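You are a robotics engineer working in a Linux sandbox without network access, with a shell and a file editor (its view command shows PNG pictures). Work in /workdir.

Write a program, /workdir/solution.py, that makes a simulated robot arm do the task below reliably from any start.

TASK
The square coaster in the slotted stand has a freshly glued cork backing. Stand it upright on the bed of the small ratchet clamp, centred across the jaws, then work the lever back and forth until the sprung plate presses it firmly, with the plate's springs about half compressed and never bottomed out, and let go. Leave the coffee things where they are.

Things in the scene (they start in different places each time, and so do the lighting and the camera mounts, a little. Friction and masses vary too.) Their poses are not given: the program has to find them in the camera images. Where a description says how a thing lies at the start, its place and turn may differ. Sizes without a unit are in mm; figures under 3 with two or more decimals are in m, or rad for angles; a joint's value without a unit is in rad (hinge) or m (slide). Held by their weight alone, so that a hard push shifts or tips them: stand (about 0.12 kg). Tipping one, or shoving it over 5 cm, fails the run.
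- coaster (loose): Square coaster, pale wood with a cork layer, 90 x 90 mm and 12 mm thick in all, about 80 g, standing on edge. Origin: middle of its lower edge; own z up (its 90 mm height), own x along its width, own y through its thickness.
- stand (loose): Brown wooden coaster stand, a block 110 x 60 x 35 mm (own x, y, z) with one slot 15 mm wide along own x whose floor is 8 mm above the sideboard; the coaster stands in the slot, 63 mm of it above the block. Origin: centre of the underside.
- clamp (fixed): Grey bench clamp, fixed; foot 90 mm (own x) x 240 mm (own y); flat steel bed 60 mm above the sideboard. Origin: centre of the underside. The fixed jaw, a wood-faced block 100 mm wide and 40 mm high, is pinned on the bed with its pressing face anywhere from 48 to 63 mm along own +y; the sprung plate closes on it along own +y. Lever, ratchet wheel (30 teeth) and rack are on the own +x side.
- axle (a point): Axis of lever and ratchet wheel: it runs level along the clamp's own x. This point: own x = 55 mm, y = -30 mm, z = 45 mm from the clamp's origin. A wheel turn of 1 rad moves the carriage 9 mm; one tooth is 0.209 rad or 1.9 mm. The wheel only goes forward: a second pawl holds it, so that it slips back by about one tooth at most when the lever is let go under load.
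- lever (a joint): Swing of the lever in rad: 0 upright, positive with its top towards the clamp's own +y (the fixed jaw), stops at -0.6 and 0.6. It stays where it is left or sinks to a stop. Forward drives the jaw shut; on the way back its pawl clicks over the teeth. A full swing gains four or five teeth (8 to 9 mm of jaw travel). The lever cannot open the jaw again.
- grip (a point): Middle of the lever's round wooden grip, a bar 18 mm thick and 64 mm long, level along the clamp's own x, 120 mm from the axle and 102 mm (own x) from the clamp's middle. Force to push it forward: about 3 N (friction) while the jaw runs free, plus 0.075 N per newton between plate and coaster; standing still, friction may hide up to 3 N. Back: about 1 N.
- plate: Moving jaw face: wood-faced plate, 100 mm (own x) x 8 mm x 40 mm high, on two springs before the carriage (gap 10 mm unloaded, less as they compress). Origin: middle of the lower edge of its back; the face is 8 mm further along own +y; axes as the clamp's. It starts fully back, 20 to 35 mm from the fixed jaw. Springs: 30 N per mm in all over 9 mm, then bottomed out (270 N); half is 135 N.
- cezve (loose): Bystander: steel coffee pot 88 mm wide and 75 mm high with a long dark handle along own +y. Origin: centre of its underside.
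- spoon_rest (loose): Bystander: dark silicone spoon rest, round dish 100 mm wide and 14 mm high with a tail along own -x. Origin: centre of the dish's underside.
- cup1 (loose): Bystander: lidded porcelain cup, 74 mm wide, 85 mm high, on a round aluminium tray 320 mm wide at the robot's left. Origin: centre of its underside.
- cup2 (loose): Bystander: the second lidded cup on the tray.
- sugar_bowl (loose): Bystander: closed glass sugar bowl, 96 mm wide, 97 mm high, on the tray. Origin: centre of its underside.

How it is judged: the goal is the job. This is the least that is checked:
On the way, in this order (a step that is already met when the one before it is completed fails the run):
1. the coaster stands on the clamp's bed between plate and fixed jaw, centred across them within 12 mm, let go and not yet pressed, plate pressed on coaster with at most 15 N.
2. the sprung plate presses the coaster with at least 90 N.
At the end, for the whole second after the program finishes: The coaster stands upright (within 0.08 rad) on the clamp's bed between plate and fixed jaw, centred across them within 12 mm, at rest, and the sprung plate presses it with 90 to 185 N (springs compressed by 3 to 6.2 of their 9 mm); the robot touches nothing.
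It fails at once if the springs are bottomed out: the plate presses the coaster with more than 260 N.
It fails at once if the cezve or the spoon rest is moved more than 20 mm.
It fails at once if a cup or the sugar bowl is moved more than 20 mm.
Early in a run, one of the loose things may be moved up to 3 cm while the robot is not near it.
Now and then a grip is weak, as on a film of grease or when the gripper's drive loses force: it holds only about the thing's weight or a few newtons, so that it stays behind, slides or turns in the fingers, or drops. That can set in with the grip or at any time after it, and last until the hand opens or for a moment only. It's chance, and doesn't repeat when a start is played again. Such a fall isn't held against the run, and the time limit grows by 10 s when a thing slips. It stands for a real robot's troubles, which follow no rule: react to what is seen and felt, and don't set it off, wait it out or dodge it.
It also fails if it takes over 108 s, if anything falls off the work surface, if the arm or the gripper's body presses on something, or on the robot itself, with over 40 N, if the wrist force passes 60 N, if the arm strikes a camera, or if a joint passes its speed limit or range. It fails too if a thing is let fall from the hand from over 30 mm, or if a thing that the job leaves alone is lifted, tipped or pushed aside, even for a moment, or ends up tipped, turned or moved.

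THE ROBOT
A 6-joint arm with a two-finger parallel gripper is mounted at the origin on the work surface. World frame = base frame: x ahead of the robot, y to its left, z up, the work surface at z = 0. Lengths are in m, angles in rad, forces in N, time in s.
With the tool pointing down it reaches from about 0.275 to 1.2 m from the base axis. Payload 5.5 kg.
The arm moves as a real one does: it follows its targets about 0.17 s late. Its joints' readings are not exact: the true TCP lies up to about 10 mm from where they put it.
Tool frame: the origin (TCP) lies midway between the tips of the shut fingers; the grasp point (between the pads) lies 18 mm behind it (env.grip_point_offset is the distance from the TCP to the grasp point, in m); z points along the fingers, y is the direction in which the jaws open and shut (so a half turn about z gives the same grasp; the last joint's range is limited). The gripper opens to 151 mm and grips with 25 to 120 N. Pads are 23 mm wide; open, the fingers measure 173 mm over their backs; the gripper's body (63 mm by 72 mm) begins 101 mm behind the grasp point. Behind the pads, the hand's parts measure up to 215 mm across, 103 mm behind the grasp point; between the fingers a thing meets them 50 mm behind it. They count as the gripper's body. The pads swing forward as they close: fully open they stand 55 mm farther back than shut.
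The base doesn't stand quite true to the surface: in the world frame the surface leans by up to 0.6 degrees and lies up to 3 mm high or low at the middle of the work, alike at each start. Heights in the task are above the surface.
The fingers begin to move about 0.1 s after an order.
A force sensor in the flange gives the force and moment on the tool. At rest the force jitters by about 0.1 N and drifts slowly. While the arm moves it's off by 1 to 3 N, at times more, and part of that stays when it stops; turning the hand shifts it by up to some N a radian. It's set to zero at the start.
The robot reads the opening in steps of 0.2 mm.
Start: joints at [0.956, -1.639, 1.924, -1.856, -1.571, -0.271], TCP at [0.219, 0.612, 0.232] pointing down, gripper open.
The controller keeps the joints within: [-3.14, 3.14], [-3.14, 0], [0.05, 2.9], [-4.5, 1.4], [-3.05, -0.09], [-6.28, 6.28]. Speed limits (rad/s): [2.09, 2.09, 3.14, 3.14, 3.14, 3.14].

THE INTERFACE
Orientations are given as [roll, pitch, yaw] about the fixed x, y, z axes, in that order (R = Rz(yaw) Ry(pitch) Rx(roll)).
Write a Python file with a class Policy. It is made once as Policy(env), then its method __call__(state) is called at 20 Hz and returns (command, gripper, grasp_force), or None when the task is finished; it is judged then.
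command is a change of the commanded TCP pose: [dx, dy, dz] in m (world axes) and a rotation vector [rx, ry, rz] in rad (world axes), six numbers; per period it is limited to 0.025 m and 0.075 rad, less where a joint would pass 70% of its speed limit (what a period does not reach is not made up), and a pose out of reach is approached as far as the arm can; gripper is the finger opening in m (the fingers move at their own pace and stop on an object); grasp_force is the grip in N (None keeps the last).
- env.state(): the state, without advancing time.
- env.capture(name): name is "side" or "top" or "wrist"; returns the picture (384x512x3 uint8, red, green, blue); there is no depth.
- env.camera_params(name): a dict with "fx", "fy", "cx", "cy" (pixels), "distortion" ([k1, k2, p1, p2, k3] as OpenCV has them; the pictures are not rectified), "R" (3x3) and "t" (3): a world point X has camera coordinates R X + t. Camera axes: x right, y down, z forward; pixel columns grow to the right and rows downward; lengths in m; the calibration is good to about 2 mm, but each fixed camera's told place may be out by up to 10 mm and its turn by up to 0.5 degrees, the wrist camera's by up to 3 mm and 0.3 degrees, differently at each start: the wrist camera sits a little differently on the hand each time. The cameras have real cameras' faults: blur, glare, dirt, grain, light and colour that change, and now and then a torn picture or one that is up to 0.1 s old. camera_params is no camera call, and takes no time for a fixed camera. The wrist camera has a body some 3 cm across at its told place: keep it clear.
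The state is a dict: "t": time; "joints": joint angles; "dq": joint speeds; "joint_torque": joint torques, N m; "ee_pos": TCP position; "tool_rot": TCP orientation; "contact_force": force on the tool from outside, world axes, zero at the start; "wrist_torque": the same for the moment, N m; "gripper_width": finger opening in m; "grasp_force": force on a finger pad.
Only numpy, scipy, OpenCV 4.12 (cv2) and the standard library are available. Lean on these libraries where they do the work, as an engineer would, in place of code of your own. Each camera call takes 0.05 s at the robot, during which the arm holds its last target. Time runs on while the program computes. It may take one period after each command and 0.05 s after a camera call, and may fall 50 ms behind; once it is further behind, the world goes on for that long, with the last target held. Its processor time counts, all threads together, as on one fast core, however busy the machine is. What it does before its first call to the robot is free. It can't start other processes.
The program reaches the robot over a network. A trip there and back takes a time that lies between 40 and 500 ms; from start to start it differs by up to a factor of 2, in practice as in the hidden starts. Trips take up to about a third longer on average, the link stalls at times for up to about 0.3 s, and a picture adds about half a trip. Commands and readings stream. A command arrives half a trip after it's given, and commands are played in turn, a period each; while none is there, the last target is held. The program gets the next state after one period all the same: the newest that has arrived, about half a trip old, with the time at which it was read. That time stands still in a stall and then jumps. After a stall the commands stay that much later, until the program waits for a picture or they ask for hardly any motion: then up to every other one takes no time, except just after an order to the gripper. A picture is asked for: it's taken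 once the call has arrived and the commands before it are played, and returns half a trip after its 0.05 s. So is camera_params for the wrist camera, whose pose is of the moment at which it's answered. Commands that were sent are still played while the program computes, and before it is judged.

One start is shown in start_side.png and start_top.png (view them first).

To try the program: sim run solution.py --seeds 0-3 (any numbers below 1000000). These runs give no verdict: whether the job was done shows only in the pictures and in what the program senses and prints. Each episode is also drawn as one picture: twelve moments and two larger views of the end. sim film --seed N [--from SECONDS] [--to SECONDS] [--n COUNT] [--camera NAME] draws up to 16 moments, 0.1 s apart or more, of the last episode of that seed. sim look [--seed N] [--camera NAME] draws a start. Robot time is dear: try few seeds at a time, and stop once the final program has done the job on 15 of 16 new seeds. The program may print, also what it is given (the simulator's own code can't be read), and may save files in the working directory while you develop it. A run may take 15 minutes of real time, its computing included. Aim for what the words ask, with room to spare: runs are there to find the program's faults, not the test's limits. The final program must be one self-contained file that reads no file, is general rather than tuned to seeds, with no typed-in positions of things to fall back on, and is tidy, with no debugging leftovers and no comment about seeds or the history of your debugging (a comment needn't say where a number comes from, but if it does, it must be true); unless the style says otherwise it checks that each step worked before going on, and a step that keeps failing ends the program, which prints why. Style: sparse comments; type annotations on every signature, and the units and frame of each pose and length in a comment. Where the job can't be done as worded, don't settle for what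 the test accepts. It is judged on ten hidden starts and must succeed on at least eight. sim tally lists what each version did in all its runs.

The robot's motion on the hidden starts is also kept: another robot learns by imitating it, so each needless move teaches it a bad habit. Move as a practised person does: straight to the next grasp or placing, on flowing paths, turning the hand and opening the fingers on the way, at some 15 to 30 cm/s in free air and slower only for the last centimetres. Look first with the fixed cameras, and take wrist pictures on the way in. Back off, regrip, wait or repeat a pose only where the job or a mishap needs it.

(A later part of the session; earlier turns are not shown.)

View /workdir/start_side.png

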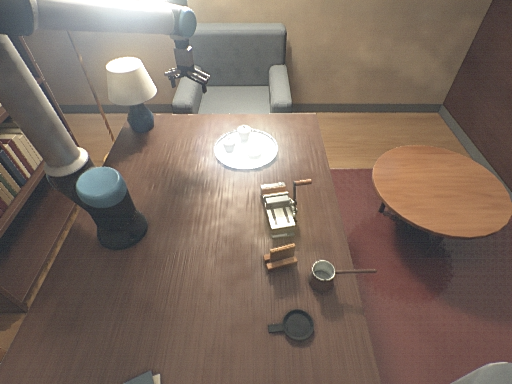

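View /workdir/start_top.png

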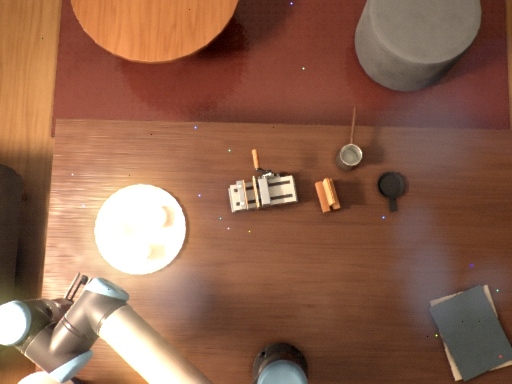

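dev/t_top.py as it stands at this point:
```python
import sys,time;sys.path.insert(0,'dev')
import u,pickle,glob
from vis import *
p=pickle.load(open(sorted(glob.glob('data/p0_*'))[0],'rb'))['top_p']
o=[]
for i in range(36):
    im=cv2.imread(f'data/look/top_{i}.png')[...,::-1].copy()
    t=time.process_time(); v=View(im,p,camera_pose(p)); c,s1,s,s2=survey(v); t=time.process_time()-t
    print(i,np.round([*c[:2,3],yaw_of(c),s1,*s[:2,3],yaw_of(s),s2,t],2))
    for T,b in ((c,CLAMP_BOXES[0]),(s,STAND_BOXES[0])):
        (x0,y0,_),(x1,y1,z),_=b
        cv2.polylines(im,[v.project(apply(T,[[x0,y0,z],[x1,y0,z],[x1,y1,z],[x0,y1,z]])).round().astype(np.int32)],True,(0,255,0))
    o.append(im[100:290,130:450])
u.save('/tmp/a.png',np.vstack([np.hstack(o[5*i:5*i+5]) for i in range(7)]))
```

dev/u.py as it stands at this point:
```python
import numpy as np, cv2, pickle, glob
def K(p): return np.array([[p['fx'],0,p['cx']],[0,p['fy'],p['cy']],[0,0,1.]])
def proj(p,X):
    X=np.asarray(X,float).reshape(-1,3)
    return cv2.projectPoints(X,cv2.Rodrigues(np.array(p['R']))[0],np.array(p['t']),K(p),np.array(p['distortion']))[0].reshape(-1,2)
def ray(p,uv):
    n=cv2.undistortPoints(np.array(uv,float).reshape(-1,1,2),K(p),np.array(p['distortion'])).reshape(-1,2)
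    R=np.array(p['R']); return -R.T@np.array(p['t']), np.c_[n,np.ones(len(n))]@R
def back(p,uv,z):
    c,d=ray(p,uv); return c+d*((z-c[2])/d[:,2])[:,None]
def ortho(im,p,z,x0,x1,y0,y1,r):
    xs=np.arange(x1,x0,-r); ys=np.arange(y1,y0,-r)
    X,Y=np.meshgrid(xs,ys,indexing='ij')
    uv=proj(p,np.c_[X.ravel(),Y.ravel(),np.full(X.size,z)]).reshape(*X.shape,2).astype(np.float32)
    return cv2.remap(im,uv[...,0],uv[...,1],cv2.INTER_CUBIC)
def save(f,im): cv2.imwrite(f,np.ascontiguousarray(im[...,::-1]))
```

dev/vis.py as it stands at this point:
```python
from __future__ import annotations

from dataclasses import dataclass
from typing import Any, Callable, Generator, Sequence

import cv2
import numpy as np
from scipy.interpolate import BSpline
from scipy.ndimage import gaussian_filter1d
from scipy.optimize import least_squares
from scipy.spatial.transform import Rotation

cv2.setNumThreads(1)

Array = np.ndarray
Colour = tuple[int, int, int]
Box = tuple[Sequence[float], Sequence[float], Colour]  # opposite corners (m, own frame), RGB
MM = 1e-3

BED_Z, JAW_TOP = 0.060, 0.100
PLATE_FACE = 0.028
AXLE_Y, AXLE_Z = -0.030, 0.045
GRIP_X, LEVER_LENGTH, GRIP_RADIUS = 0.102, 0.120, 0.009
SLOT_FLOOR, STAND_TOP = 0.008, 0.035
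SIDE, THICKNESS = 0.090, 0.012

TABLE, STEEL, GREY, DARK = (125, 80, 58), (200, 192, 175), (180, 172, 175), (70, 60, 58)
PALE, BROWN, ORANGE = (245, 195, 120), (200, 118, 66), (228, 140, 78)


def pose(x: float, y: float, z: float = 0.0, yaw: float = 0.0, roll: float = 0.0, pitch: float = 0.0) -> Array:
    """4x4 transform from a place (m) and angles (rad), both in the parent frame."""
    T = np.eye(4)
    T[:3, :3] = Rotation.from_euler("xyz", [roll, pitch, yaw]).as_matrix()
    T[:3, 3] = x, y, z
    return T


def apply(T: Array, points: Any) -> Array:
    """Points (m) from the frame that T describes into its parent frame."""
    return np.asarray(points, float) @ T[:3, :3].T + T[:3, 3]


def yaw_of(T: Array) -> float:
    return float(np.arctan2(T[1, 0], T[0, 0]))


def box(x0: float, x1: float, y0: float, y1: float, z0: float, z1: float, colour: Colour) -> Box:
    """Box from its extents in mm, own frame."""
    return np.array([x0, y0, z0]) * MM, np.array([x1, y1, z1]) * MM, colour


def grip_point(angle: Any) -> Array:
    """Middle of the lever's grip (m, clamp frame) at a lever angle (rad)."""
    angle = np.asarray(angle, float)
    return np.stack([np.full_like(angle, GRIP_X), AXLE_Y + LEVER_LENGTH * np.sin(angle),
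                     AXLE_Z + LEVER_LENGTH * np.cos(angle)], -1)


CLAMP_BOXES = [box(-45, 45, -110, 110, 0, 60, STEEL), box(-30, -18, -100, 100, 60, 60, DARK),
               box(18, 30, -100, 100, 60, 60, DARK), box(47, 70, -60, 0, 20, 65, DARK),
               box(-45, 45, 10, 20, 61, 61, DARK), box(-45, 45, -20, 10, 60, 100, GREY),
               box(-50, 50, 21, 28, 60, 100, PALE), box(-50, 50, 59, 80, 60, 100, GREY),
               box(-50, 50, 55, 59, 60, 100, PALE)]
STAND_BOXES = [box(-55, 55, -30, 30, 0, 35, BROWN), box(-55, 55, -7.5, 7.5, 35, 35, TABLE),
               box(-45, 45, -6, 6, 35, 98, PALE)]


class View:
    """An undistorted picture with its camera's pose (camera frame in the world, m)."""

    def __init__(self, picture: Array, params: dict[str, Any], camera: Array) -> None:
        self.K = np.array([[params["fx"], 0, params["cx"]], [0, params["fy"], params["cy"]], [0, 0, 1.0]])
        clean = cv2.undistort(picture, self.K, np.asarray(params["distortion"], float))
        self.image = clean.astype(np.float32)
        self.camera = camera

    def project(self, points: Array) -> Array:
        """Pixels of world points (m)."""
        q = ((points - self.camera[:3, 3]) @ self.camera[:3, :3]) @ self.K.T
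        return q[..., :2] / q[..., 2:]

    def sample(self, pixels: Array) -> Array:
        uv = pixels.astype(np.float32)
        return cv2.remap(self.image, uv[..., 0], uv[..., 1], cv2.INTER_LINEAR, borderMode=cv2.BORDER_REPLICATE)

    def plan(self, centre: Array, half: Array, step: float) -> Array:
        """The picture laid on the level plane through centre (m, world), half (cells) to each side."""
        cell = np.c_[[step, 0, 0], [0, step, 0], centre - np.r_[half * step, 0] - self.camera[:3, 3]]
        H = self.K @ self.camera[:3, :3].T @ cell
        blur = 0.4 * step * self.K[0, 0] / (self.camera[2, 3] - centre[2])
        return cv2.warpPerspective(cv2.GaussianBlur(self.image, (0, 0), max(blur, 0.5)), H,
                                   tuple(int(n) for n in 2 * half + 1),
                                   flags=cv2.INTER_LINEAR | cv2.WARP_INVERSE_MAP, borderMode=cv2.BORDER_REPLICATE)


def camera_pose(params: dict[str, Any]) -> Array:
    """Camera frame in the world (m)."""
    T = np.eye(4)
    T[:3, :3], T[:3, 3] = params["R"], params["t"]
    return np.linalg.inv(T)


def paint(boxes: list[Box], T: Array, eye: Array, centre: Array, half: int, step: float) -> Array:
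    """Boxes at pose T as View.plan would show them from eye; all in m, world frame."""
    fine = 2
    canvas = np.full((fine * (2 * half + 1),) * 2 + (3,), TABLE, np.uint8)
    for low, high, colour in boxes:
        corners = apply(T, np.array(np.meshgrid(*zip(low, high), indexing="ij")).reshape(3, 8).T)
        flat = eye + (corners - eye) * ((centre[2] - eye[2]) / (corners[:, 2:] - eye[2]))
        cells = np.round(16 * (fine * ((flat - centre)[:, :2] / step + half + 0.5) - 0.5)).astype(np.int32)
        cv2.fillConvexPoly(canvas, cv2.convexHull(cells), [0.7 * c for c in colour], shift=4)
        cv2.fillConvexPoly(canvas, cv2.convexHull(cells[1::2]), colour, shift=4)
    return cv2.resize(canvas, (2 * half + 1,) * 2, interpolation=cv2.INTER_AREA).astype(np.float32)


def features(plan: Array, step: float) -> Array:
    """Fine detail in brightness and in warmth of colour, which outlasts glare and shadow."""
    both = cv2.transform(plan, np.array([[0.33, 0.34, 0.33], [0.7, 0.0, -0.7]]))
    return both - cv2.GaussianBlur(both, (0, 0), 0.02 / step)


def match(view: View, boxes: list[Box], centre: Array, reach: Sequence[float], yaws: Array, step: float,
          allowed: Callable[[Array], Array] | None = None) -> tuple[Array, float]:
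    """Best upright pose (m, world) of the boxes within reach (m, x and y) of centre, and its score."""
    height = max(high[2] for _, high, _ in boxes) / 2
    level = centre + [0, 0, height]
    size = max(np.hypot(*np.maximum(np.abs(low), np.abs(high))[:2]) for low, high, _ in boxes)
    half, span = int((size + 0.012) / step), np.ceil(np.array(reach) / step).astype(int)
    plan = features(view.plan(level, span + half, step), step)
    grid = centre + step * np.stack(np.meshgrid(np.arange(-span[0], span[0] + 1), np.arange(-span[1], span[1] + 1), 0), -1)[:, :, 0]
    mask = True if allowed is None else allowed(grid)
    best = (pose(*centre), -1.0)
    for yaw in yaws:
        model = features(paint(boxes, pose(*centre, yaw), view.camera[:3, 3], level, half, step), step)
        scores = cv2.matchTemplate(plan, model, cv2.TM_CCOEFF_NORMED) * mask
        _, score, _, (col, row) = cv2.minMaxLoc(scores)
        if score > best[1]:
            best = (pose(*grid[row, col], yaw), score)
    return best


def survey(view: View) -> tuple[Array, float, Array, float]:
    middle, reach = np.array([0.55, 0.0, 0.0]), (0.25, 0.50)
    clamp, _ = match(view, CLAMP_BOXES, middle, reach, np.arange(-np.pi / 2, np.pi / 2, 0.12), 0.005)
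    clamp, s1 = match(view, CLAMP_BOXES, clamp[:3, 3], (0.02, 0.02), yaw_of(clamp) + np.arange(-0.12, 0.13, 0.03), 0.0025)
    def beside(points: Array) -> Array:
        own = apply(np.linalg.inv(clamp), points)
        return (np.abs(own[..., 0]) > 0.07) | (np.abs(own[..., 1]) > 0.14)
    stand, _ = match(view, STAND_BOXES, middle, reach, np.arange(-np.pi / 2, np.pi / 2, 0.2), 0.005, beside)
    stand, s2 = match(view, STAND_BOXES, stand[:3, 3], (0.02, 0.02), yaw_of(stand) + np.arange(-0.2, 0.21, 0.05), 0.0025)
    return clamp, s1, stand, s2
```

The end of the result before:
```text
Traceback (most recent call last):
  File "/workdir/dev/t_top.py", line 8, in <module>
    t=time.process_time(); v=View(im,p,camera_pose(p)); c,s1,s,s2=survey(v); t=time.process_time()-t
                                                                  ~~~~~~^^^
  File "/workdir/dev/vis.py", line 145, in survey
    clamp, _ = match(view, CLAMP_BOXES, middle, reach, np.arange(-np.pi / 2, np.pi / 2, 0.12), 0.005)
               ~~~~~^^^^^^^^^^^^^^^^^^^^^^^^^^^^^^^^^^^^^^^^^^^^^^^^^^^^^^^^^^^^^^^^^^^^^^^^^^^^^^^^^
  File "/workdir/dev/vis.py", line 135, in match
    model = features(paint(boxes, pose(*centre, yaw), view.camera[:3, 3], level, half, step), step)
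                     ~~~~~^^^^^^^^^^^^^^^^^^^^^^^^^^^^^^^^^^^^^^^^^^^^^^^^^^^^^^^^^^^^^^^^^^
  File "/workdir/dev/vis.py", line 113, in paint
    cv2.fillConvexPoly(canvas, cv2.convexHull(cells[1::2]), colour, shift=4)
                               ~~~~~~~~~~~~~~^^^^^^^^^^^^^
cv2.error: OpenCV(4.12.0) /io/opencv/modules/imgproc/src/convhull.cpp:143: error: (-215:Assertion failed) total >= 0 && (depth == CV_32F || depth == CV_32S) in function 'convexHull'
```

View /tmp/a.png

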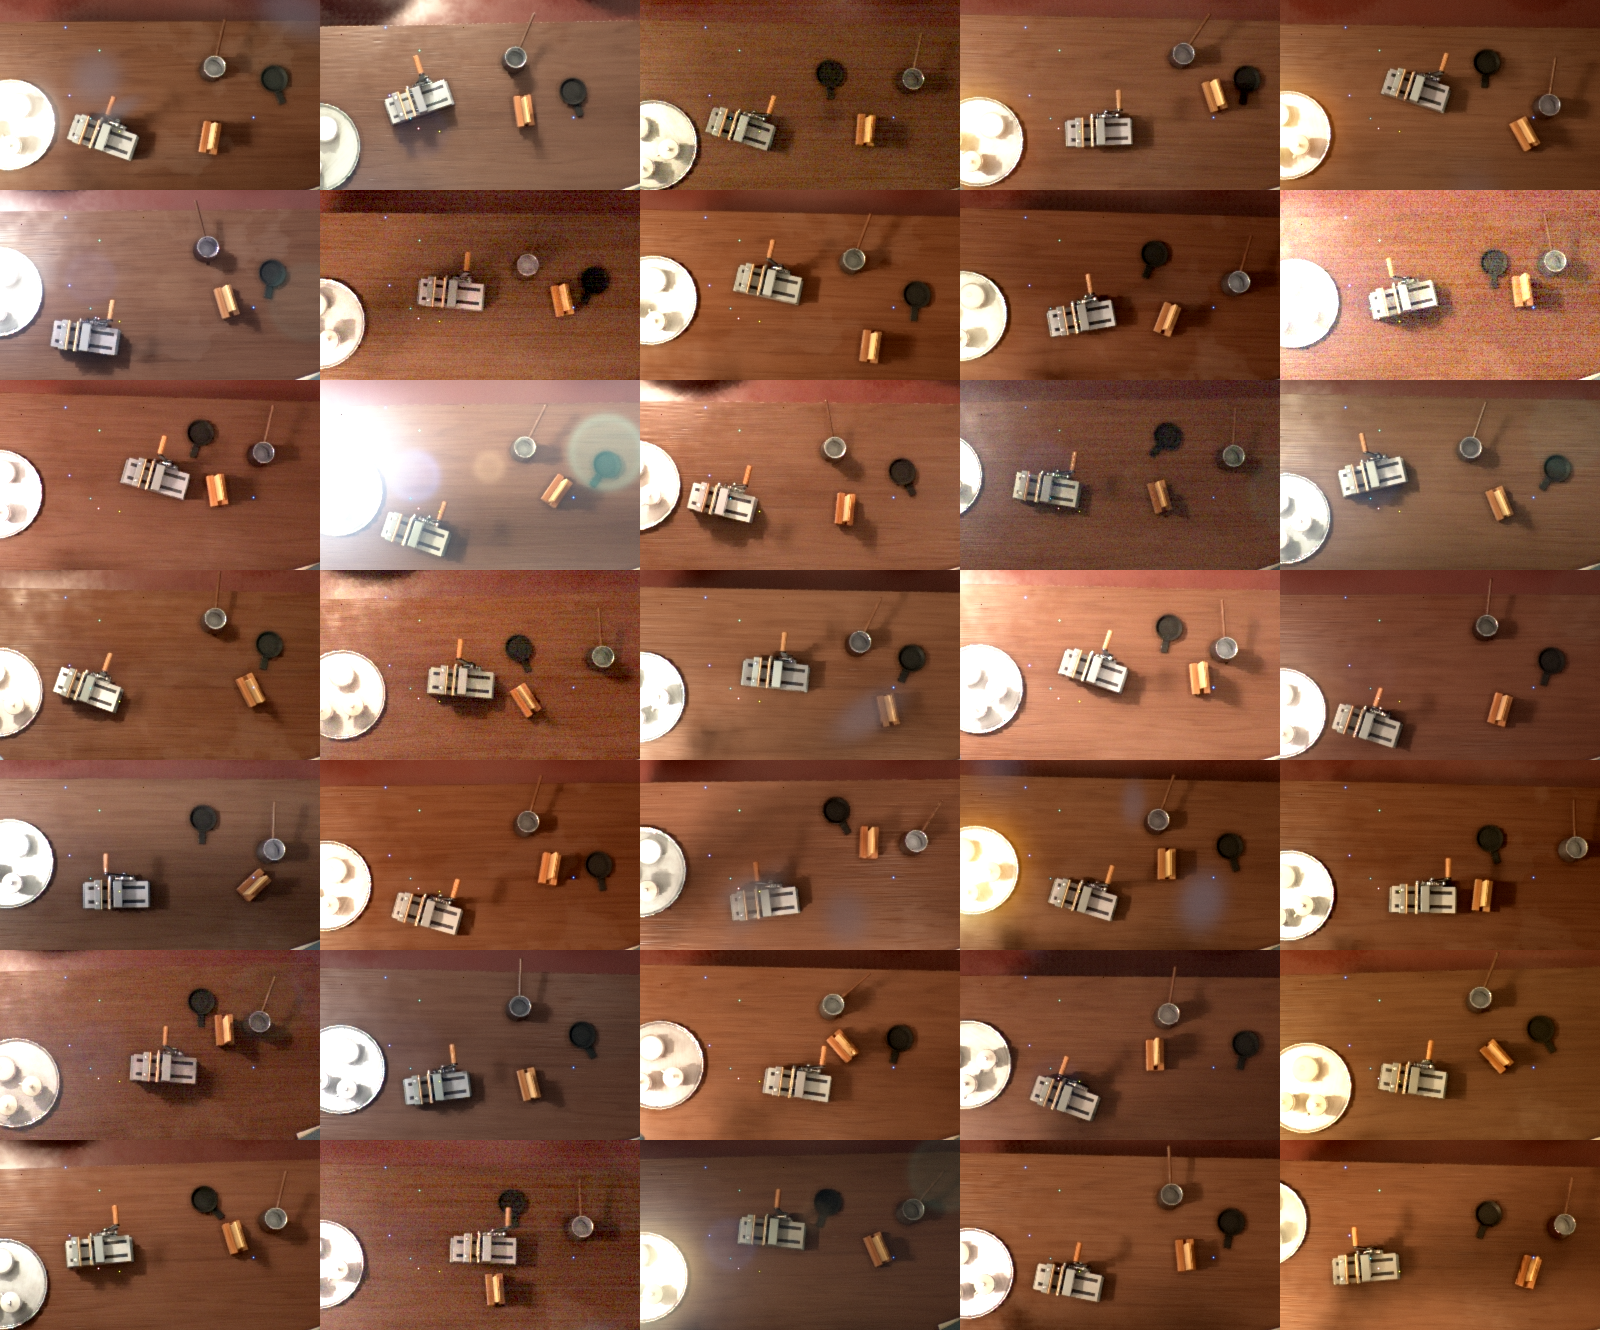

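```bash
cd /workdir; sed -i 's/cv2.convexHull(cells\[1::2\])/cv2.convexHull(cells[1::2].copy())/; s/cv2.convexHull(cells), /cv2.convexHull(cells.copy()), /' dev/vis.py; python3 dev/t_top.py
```

```text
0 [ 0.45  0.18 -0.37  0.64  0.44 -0.19 -0.22  0.78  0.21]
1 [ 0.58  0.2   0.32  0.7   0.54 -0.18  0.08  0.8   0.23]
2 [ 0.48  0.19 -0.31  0.63  0.46 -0.25 -0.12  0.8   0.24]
3 [ 0.46  0.06  0.02  0.65  0.59 -0.36  0.28  0.76  0.21]
4 [ 0.62  0.06 -0.34  0.67  0.45 -0.31  0.48  0.74  0.22]
5 [ 0.41  0.25 -0.16  0.67  0.54 -0.26  0.28  0.77  0.22]
6 [ 0.56  0.08 -0.13  0.76  0.54 -0.31  0.18  0.77  0.22]
7 [ 0.6   0.09 -0.25  0.64  0.37 -0.26 -0.17  0.77  0.2 ]
8 [ 0.48  0.12  0.14  0.66  0.47 -0.18 -0.42  0.8   0.23]
9 [ 0.55  0.11  0.2   0.66  0.57 -0.32  0.08  0.62  0.23]
10 [ 0.58 -0.01 -0.31  0.64  0.54 -0.22  0.13  0.78  0.22]
11 [ 0.39  0.21 -0.34  0.59  0.53 -0.29 -0.67  0.73  0.23]
12 [ 0.5   0.26 -0.25  0.68  0.47 -0.18 -0.12  0.79  0.22]
13 [ 0.55  0.24 -0.19  0.61  0.52 -0.16  0.23  0.78  0.21]
14 [ 0.6   0.22  0.2   0.68  0.49 -0.23  0.33  0.81  0.22]
15 [ 0.51  0.24 -0.37  0.67  0.5  -0.34  0.38  0.81  0.22]
16 [ 0.53  0.05 -0.1   0.68  0.47 -0.18  0.58  0.78  0.23]
17 [ 0.56  0.07 -0.13  0.66  0.43 -0.32  0.18  0.76  0.23]
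18 [ 0.58  0.08 -0.34  0.65  0.55 -0.3   0.08  0.68  0.22]
19 [ 0.38  0.24 -0.31  0.62  0.44 -0.23 -0.32  0.81  0.22]
20 [ 0.46  0.14 -0.01  0.61  0.48 -0.35 -0.87  0.74  0.21]
21 [ 0.39  0.17 -0.28  0.63  0.55 -0.27 -0.22  0.81  0.22]
22 [ 0.43  0.11  0.11  0.64  0.64 -0.27 -0.07  0.77  0.22]
23 [ 0.44  0.11 -0.31  0.67  0.56 -0.18 -0.07  0.77  0.23]
24 [ 0.44  0.04 -0.04  0.67  0.45 -0.16 -0.12  0.81  0.23]
25 [ 0.51 -0.03 -0.1   0.66  0.64 -0.25 -0.02  0.72  0.24]
26 [ 0.45  0.13  0.11  0.69  0.45 -0.19  0.18  0.77  0.23]
27 [ 0.45 -0.01 -0.16  0.68  0.59 -0.18  0.68  0.7   0.25]
28 [ 0.41  0.18 -0.34  0.66  0.56 -0.14 -0.02  0.75  0.23]
29 [ 0.47  0.08 -0.16  0.64  0.55 -0.22  0.68  0.81  0.22]
30 [ 0.54  0.2   0.08  0.68  0.58 -0.29  0.23  0.81  0.21]
31 [ 0.54 -0.04 -0.07  0.55  0.4  -0.07  0.03  0.76  0.23]
32 [ 0.6   0.08 -0.13  0.6   0.54 -0.29  0.33  0.8   0.23]
33 [ 0.43  0.16 -0.22  0.67  0.52 -0.25 -0.02  0.76  0.21]
34 [ 0.48  0.24  0.08  0.65  0.46 -0.33 -0.32  0.8   0.21]
35 [ 0.57  0.02  0.32  0.61  0.45 -0.24 -0.22  0.75  0.21]
```

View /tmp/a.png

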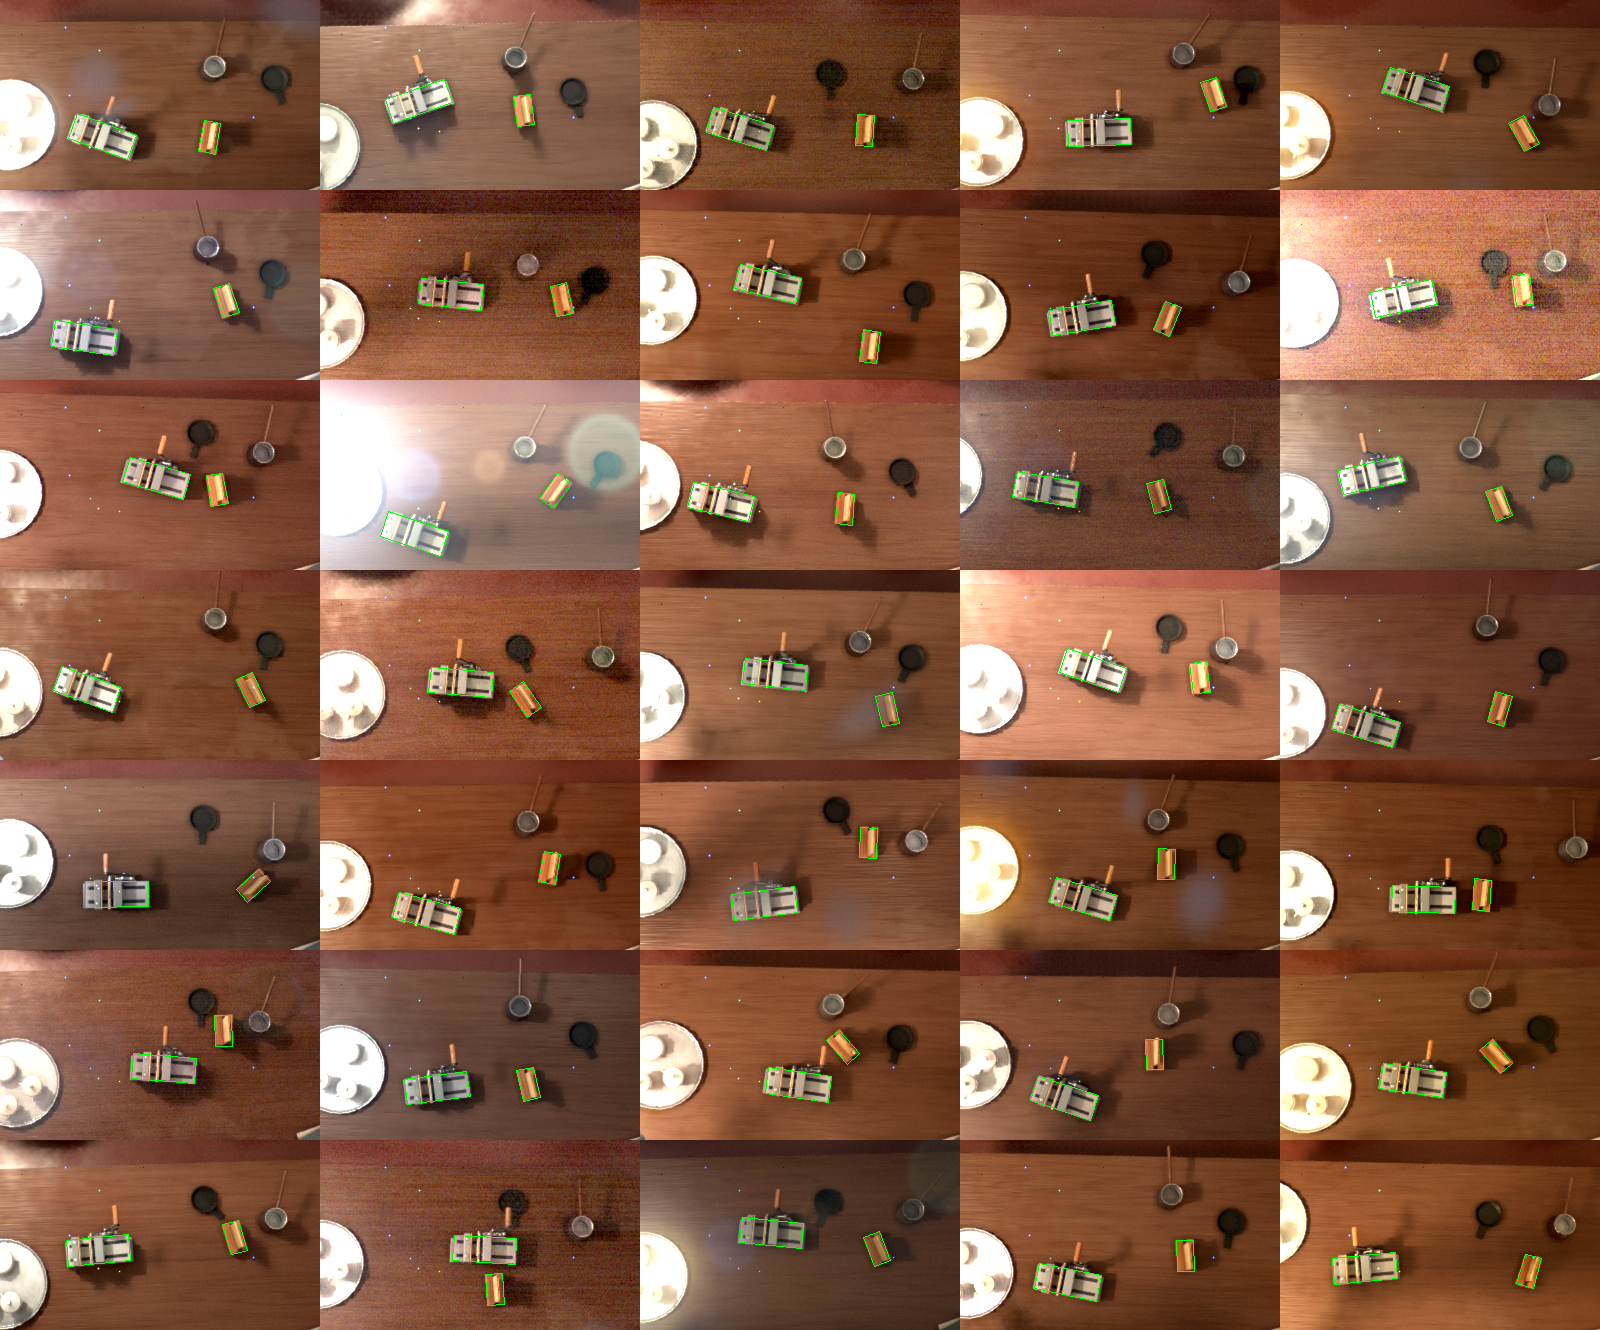

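```bash
cd /workdir; python3 -c "
import sys;sys.path.insert(0,'dev')
from u import *
from vis import *
S=pickle.load(open('data/p1.pkl','rb'))
im,p,st=S[3]; print(st['gripper_width'])
T=pose(*st['ee_pos'],st['tool_rot'][2],*st['tool_rot'][:2]); 
for s in S:
  st=s[2];T=pose(*st['ee_pos'],st['tool_rot'][2],*st['tool_rot'][:2]);H=np.linalg.inv(T)@camera_pose(s[1]);print(np.round(H[:3,3]*1e3,2),Rotation.from_matrix(H[:3,:3]).as_euler('xyz').round(4))
v=View(im,p,H)
big=cv2.resize(v.image[180:384,130:390],None,fx=5,fy=5,interpolation=cv2.INTER_CUBIC).clip(0,255).astype(np.uint8)
w=S[3][2]['gripper_width']/2
for x in (-.0115,.0115):
  for y in (-w,w,-w-.011,w+.011):
    for z in (0,-.036):
      q=(v.project(np.array([x,y,z]))-[130,180]+.5)*5; cv2.circle(big,tuple(q.astype(int)),3,(0,255,0) if z==0 else (255,0,0),-1)
save('/tmp/a.png',big)
"
```

View /tmp/a.png

```text
0.040043999999999996
[  98.57   -2.32 -223.37] [-3.6520e-01  4.0000e-04  1.5708e+00]
[  98.57   -2.32 -223.34] [-3.6520e-01  4.0000e-04  1.5708e+00]
[  98.55   -2.31 -223.37] [-3.6520e-01  5.0000e-04  1.5708e+00]
[  98.58   -2.32 -223.38] [-3.6510e-01  5.0000e-04  1.5708e+00]
[  98.56   -2.31 -223.34] [-3.6520e-01  4.0000e-04  1.5708e+00]
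[  98.57   -2.32 -223.35] [-3.6520e-01  4.0000e-04  1.5708e+00]
[  98.57   -2.32 -223.38] [-3.6510e-01  4.0000e-04  1.5708e+00]
[  98.57   -2.32 -223.36] [-3.6520e-01  4.0000e-04  1.5708e+00]
[  98.57   -2.33 -223.35] [-3.6520e-01  4.0000e-04  1.5708e+00]
```

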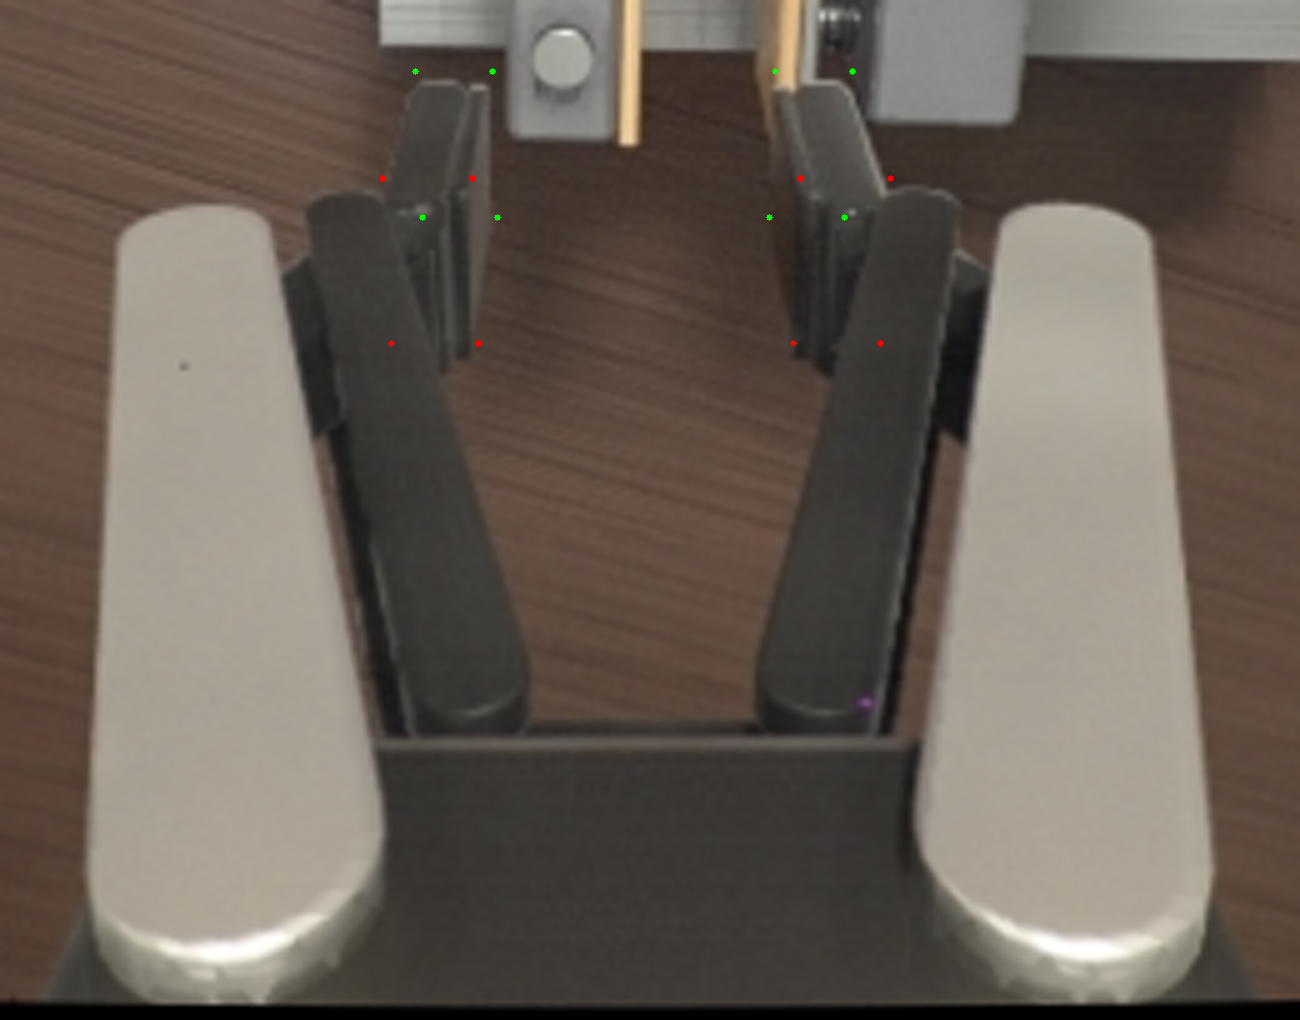

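```bash
cd /workdir; python3 - <<'E'
import sys;sys.path.insert(0,'dev')
from u import *
from vis import *
S=pickle.load(open('data/p1.pkl','rb'))
im,p,st=S[3]
T=pose(*st['ee_pos'],st['tool_rot'][2],*st['tool_rot'][:2]);H=np.linalg.inv(T)@camera_pose(p)
v=View(im,p,H)
for q in [(116,270),(91,820),(277,270),(378,780),(1156,270),(1208,820),(996,270),(918,780)]:
    uv=(np.array(q)+.5)/5-.5+[130,180]; d=H[:3,:3]@np.linalg.inv(v.K)@np.r_[uv,1]; X=H[:3,3]+d*(0.022-H[0,3])/d[0]; print(q,(X*1e3).round(1))
E
cat >> dev/vis.py <<'E'


BRIGHT, BLUE, WARM, RED, GREEN = (0.33, 0.34, 0.33), (0.0, 0.3, 0.7), (1.0, 0.0, -1.0), (0.7, 0.3, 0.0), (0.2, 0.8, 0.0)


def edge(part: int, a: Sequence[float], b: Sequence[float], tint: Sequence[float], pieces: int = 1) -> Array:
    """Rows of (part, start, end, tint) for an edge from a to b (mm, the part's frame).

    The tint's channel mix is greater on the left of the edge as the camera sees it."""
    ends = np.linspace(a, b, pieces + 1) * MM
    return np.c_[np.full(pieces, part), ends[:-1], ends[1:], np.tile(tint, (pieces, 1))]


CLAMP_EDGES = np.vstack(
    [edge(0, (-40, -110, 60), (40, -110, 60), BLUE, 4), edge(0, (40, 110, 60), (-40, 110, 60), BLUE, 4),
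     edge(0, (-45, -35, 60), (-45, -105, 60), BLUE, 4), edge(0, (-45, 107, 60), (-45, 93, 60), BLUE)]
    + [edge(0, (x - 6, -35, 60), (x - 6, -97, 60), BRIGHT, 3)[:, [0, 4, 5, 6, 1, 2, 3, 7, 8, 9]] for x in (-24, 24)]
    + [edge(0, (x + 6, -35, 60), (x + 6, -97, 60), BRIGHT, 3) for x in (-24, 24)]
    + [edge(0, (x + 4, -100, 60), (x - 4, -100, 60), BRIGHT) for x in (-24, 24)]
    + [edge(0, (x - 4, 100, 60), (x + 4, 100, 60), BRIGHT) for x in (-24, 24)]
    + [edge(0, (45, 28, 100), (-45, 28, 100), WARM, 6), edge(0, (-45, 23, 100), (45, 23, 100), WARM, 6),
       edge(1, (45, 4, 100), (-45, 4, 100), WARM, 6), edge(1, (-42, 0, 60), (42, 0, 60), WARM, 6)])
STAND_EDGES = np.vstack(
    [edge(0, (-50, -30, 35), (50, -30, 35), RED, 5), edge(0, (50, 30, 35), (-50, 30, 35), RED, 5)]
    + [edge(0, (55, y - 7, 35), (55, y + 7, 35), RED) for y in (-19, 19)]
    + [edge(0, (-55, y + 7, 35), (-55, y - 7, 35), RED) for y in (-19, 19)])
LINK_EDGES = np.vstack([edge(0, (22, 54.2, -85), (22, 40.2, -127), BLUE, 4), edge(0, (22, 19.5, -124), (22, 36.4, -85), BLUE, 4),
                        edge(0, (22, -40.2, -127), (22, -54.2, -85), BLUE, 4), edge(0, (22, -36.4, -85), (22, -19.5, -124), BLUE, 4)])
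DEBUG = {}


def fit_edges(view: View, edges: Array, place: Callable[[Array], list[Array]], spread: Sequence[float],
              radii: Sequence[float], covered: Array | None = None) -> tuple[Array, Array]:
    """Fits parameters (zero give or take spread) so that the edges lie on the picture's.

    place gives each part's pose (m, world). Returns the parameters and which edges agree."""
    scale, part = np.array(spread), edges[:, 0].astype(int)

    def pixels(x: Array) -> Array:
        T = np.array(place(x * scale))[part]
        ends = edges[:, 1:7].reshape(-1, 2, 3)
        return view.project(ends @ T[:, :3, :3].transpose(0, 2, 1) + T[:, None, :3, 3])

    x = np.zeros(len(scale))
    for radius in radii:
        ends = pixels(x)
        along, middle = ends[:, 1] - ends[:, 0], ends.mean(1)
        left = np.c_[along[:, 1], -along[:, 0]] / np.linalg.norm(along, axis=1, keepdims=True)
        offsets = np.arange(-radius - 2, radius + 2.1, 0.25)
        spots = middle[:, None] + along[:, None] * np.linspace(-0.45, 0.45, 8)[:, None]
        grid = spots[:, :, None] + left[:, None, None] * offsets[:, None]
        colours = view.sample(grid.reshape(len(edges), -1, 2)).reshape(*grid.shape[:3], 3).mean(1)
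        slope = 4 * gaussian_filter1d(np.einsum("nkc,nc->nk", colours, edges[:, 7:]), 2.5, order=1)
        peak = slope[:, 8:-8].argmax(1) + 8
        before, top, after = (slope[np.arange(len(edges)), peak + k] for k in (-1, 0, 1))
        shift = offsets[peak] + 0.125 * (after - before) / np.maximum(2 * top - before - after, 1e-6)
        usable = (top > 2) & (top >= before) & (top >= after) & view.shows(ends, covered).all(1)
        weight = usable * np.clip(top / 10, 0, 1)

        def miss(x: Array) -> Array:
            return ((pixels(x).mean(1) - middle) * left).sum(1) - shift

        x = least_squares(lambda x: np.r_[weight * miss(x), 0.3 * x], x, loss="soft_l1" if radius > 2 else "cauchy",
                          f_scale=0.5, max_nfev=8).x
    DEBUG.update(ends=pixels(x), usable=usable, miss=miss(x), top=top)
    return x * scale, usable & (np.abs(miss(x)) < 1.0)


def shows(self, pixels: Array, covered: Array | None = None) -> Array:
        height, width = self.image.shape[:2]
        col, row = np.clip(np.round(pixels), 0, [width - 1, height - 1]).astype(int).transpose(-1, *range(pixels.ndim - 1))
        inside = (np.minimum(col, width - 1 - col) > 6) & (np.minimum(row, height - 1 - row) > 6)
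        return inside if covered is None else inside & (covered[row, col] == 0)
View.shows=shows
def draw(v,d,k=4):
    e=d['ends'];lo=np.maximum(e.reshape(-1,2).min(0)-20,0).astype(int);hi=(e.reshape(-1,2).max(0)+20).astype(int)
    big=cv2.resize(v.image[lo[1]:hi[1],lo[0]:hi[0]],None,fx=k,fy=k,interpolation=cv2.INTER_CUBIC).clip(0,255).astype(np.uint8)
    for q,u_,m in zip(e,d['usable'],d['miss']):
        q=((q-lo+.5)*k-.5).round().astype(int);cv2.line(big,tuple(q[0]),tuple(q[1]),(0,0,255) if not u_ else (0,255,0) if abs(m)<1 else (255,0,0))
    return big
def tile(ims,n):
    h=max(i.shape[0] for i in ims);w=max(i.shape[1] for i in ims)
    ims=[np.pad(i,((0,h-i.shape[0]),(0,w-i.shape[1]),(0,0))) for i in ims]; ims+=[ims[0]*0]*(-len(ims)%n)
    return np.vstack([np.hstack(ims[i:i+n]) for i in range(0,len(ims),n)])
E
cat > dev/t_edge.py <<'E'
import sys,time;sys.path.insert(0,'dev')
import u,pickle,glob
from vis import *
np.set_printoptions(precision=2,suppress=True,linewidth=200)
S=pickle.load(open('data/p1.pkl','rb'));o=[]
for i in (0,1,3,5):
    im,p,st=S[i];v=View(im,p,camera_pose(p));t=time.process_time()
    c,s=match(v,CLAMP_BOXES,np.array([.571,.192,0]),(.04,.04),.33+np.arange(-.09,.1,.03),.002);t1=time.process_time()
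    pl=lambda x:[c@pose(*x[:6]),c@pose(*x[:6])@pose(0,.055+x[6])]
    x,ok=fit_edges(v,CLAMP_EDGES,pl,[.005,.005,.01,.03,.01,.01,.008],[8,4,2,1.5]);T=pl(x)[0]
    print(s,T[:3,3]*1e3,yaw_of(T),x[4:]*1e3,ok.mean(),t1-t,time.process_time()-t1);print(DEBUG['miss']);o.append(draw(v,DEBUG,3))
for i in (6,7,8):
    im,p,st=S[i];v=View(im,p,camera_pose(p));t=time.process_time()
    c,s=match(v,STAND_BOXES,np.array([.533,-.173,0]),(.06,.06),.08+np.arange(-.3,.31,.06),.002);t1=time.process_time()
    pl=lambda x:[c@pose(*x[:4])]
    x,ok=fit_edges(v,STAND_EDGES,pl,[.005,.005,.01,.05],[6,3,1.5]);T=pl(x)[0]
    print(s,T[:3,3]*1e3,yaw_of(T),ok.mean(),t1-t,time.process_time()-t1);print(DEBUG['miss']);o.append(draw(v,DEBUG,3))
for i in (3,4,8):
    im,p,st=S[i];v=View(im,p,camera_pose(p));T=pose(*st['ee_pos'],st['tool_rot'][2],*st['tool_rot'][:2])
    x,ok=fit_edges(v,LINK_EDGES,lambda x:[T@pose(*x)],[.003]*3,[12,4,2]);print(x*1e3,ok.mean(),DEBUG['miss'])
o.append(draw(v,DEBUG,2))
u.save('/tmp/a.png',tile(o,2))
E
python3 dev/t_edge.py
```

View /tmp/a.png

```text
(116, 270) [ 22.  -50.3 -79.4]
(91, 820) [  22.   -33.  -147.2]
(277, 270) [ 22.  -34.9 -79.4]
(378, 780) [  22.   -16.7 -144.1]
(1156, 270) [ 22.   49.3 -79.4]
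(1208, 820) [  22.    32.1 -147.2]
(996, 270) [ 22.   34.  -79.4]
(918, 780) [  22.    15.7 -144.1]
0.6744263172149658 [589.41 180.82   8.13] 0.31097546368874474 [ -1.98 -15.44  -0.84] 0.8867924528301887 0.042775245999999933 0.034696982999999904
[-0.1  -0.04  0.02 -0.02 -0.06  0.14  0.04  0.01 -0.14  0.02 -0.05 -0.24  0.11  0.12  0.26  0.17  0.15  0.15  0.25  0.29  0.25  0.2   0.2   0.35  0.16 -0.16 -0.25 -0.1   0.09 -0.28 -0.23 -0.26 -0.21
 -0.18 -0.08 -0.23 -0.19 -0.19 -0.25 -0.24 -0.24 -0.09 -0.02  0.01  0.02  0.05  0.02 -3.55 -4.77 -4.52 -4.04 -4.16 -4.71]
0.6860548257827759 [589.95 180.05   8.61] 0.31087028053075527 [ -1.41 -17.92  -0.98] 0.9056603773584906 0.04124782599999999 0.0386548149999999
[     -0.05      -0.03      -0.03       0.01      -0.03      -0.05      -0.03      -0.06      -0.2       -0.15      -0.02      -0.2       -0.02      -0.07       0.09       0.26       0.38       0.12
       0.24       0.65       0.39       0.33       0.07       0.39       0.33      -0.26      -0.23      -0.07      -0.17      -0.33      -0.27      -0.25      -0.21      -0.29      -0.21      -0.38
      -0.34      -0.3       -0.47      -0.48      -0.44      -0.09      -0.08      -0.03      -0.03      -0.12       0.   -133120.8       -3.83      -0.87  -11790.29      -2.06      -1.39]
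0.610764741897583 [589.55 180.22   8.1 ] 0.31222279315349305 [ -6.78 -15.74  -1.55] 0.9811320754716981 0.03919429500000016 0.03441804299999984
[-0.17 -0.17 -0.13 -0.05  0.15  0.13  0.08  0.   -0.14  0.03 -0.14 -0.32  0.03 -0.07  0.05  0.24  0.29  0.25  0.1   0.42  0.49  0.23 -0.01  0.27  0.27 -0.18 -0.17 -0.02 -0.11 -0.85 -0.75 -0.77 -0.64
 -0.7   3.12 -0.03 -0.14 -0.14 -0.09 -0.14 -0.1   0.23  0.2   0.33  0.32  0.29  0.38  0.3   0.46  0.36  0.3   0.52  0.43]
0.6308030486106873 [589.9  178.78   8.6 ] 0.31019440610892673 [ -1.66 -14.17  -0.86] 0.9811320754716981 0.037292724000000055 0.03944974499999998
[    0.2     -0.03     0.08    -0.01    -0.01    -0.05    -0.16    -0.17    -0.21    -0.12    -0.07    -0.22    -0.06    -0.05     0.13     0.24     0.13     0.22     0.29     0.44     0.54     0.71
     0.16     0.25     0.46    -0.25    -0.35 -8409.57    -0.35    -0.1     -0.1     -0.21    -0.09    -0.13     0.02    -0.36    -0.29    -0.41    -0.45    -0.57    -0.58    -0.28    -0.29    -0.29
    -0.25    -0.25    -0.25    -0.7     -0.77    -0.78    -0.85    -0.75    -0.69]
0.8094174861907959 [ 552.63 -197.43  -15.96] 0.09840916926097358 0.7857142857142857 0.0350803529999999 0.015382686000000145
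[    -0.02     -0.05      0.        0.01     -1.51     -0.05     -0.06      0.01      0.14     -0.07      0.16     -0.15      3.34 319093.41]
0.741910994052887 [ 553.73 -199.73    5.66] 0.0986184059989811 0.8571428571428571 0.03502687399999993 0.01485789599999987
[-0.19 -0.08 -0.11 -0.06 -0.03  0.02 -0.11 -0.11 -0.13 -0.14  0.09  0.18  1.54  1.53]
0.7166080474853516 [ 553.9  -199.74    4.17] 0.09862590040857419 0.8571428571428571 0.03159575200000009 0.013770966000000051
[     -0.07      -0.05      -0.01       0.05       0.1        0.17      -0.        -0.06      -0.03      -0.04       0.02      -0.01 -132282.82       2.36]
[ 2.17 -1.15  8.25] 0.125 [    -0.51     -1.62 -16167.29     -2.19      5.33     -0.02     -1.37      3.34      0.12     -1.19     -0.15     -3.74      5.37     -3.02     -1.22      0.2 ]
[ 8.36 -0.52  1.95] 0.25 [ 2.14  4.68  1.01 -2.52 -0.03 -4.41 -4.46  1.02  1.31  0.12 -0.93 -1.84  2.98 -2.81 -2.23 -0.05]
[ 1.16 -0.81  1.67] 0.125 [     -2.19      -2.45      -2.39      -2.61       2.56      -0.01      -2.59       0.94      -1.67      -1.95   -2615.78      -1.48 -505099.08      -2.1        0.1        2.56]
```

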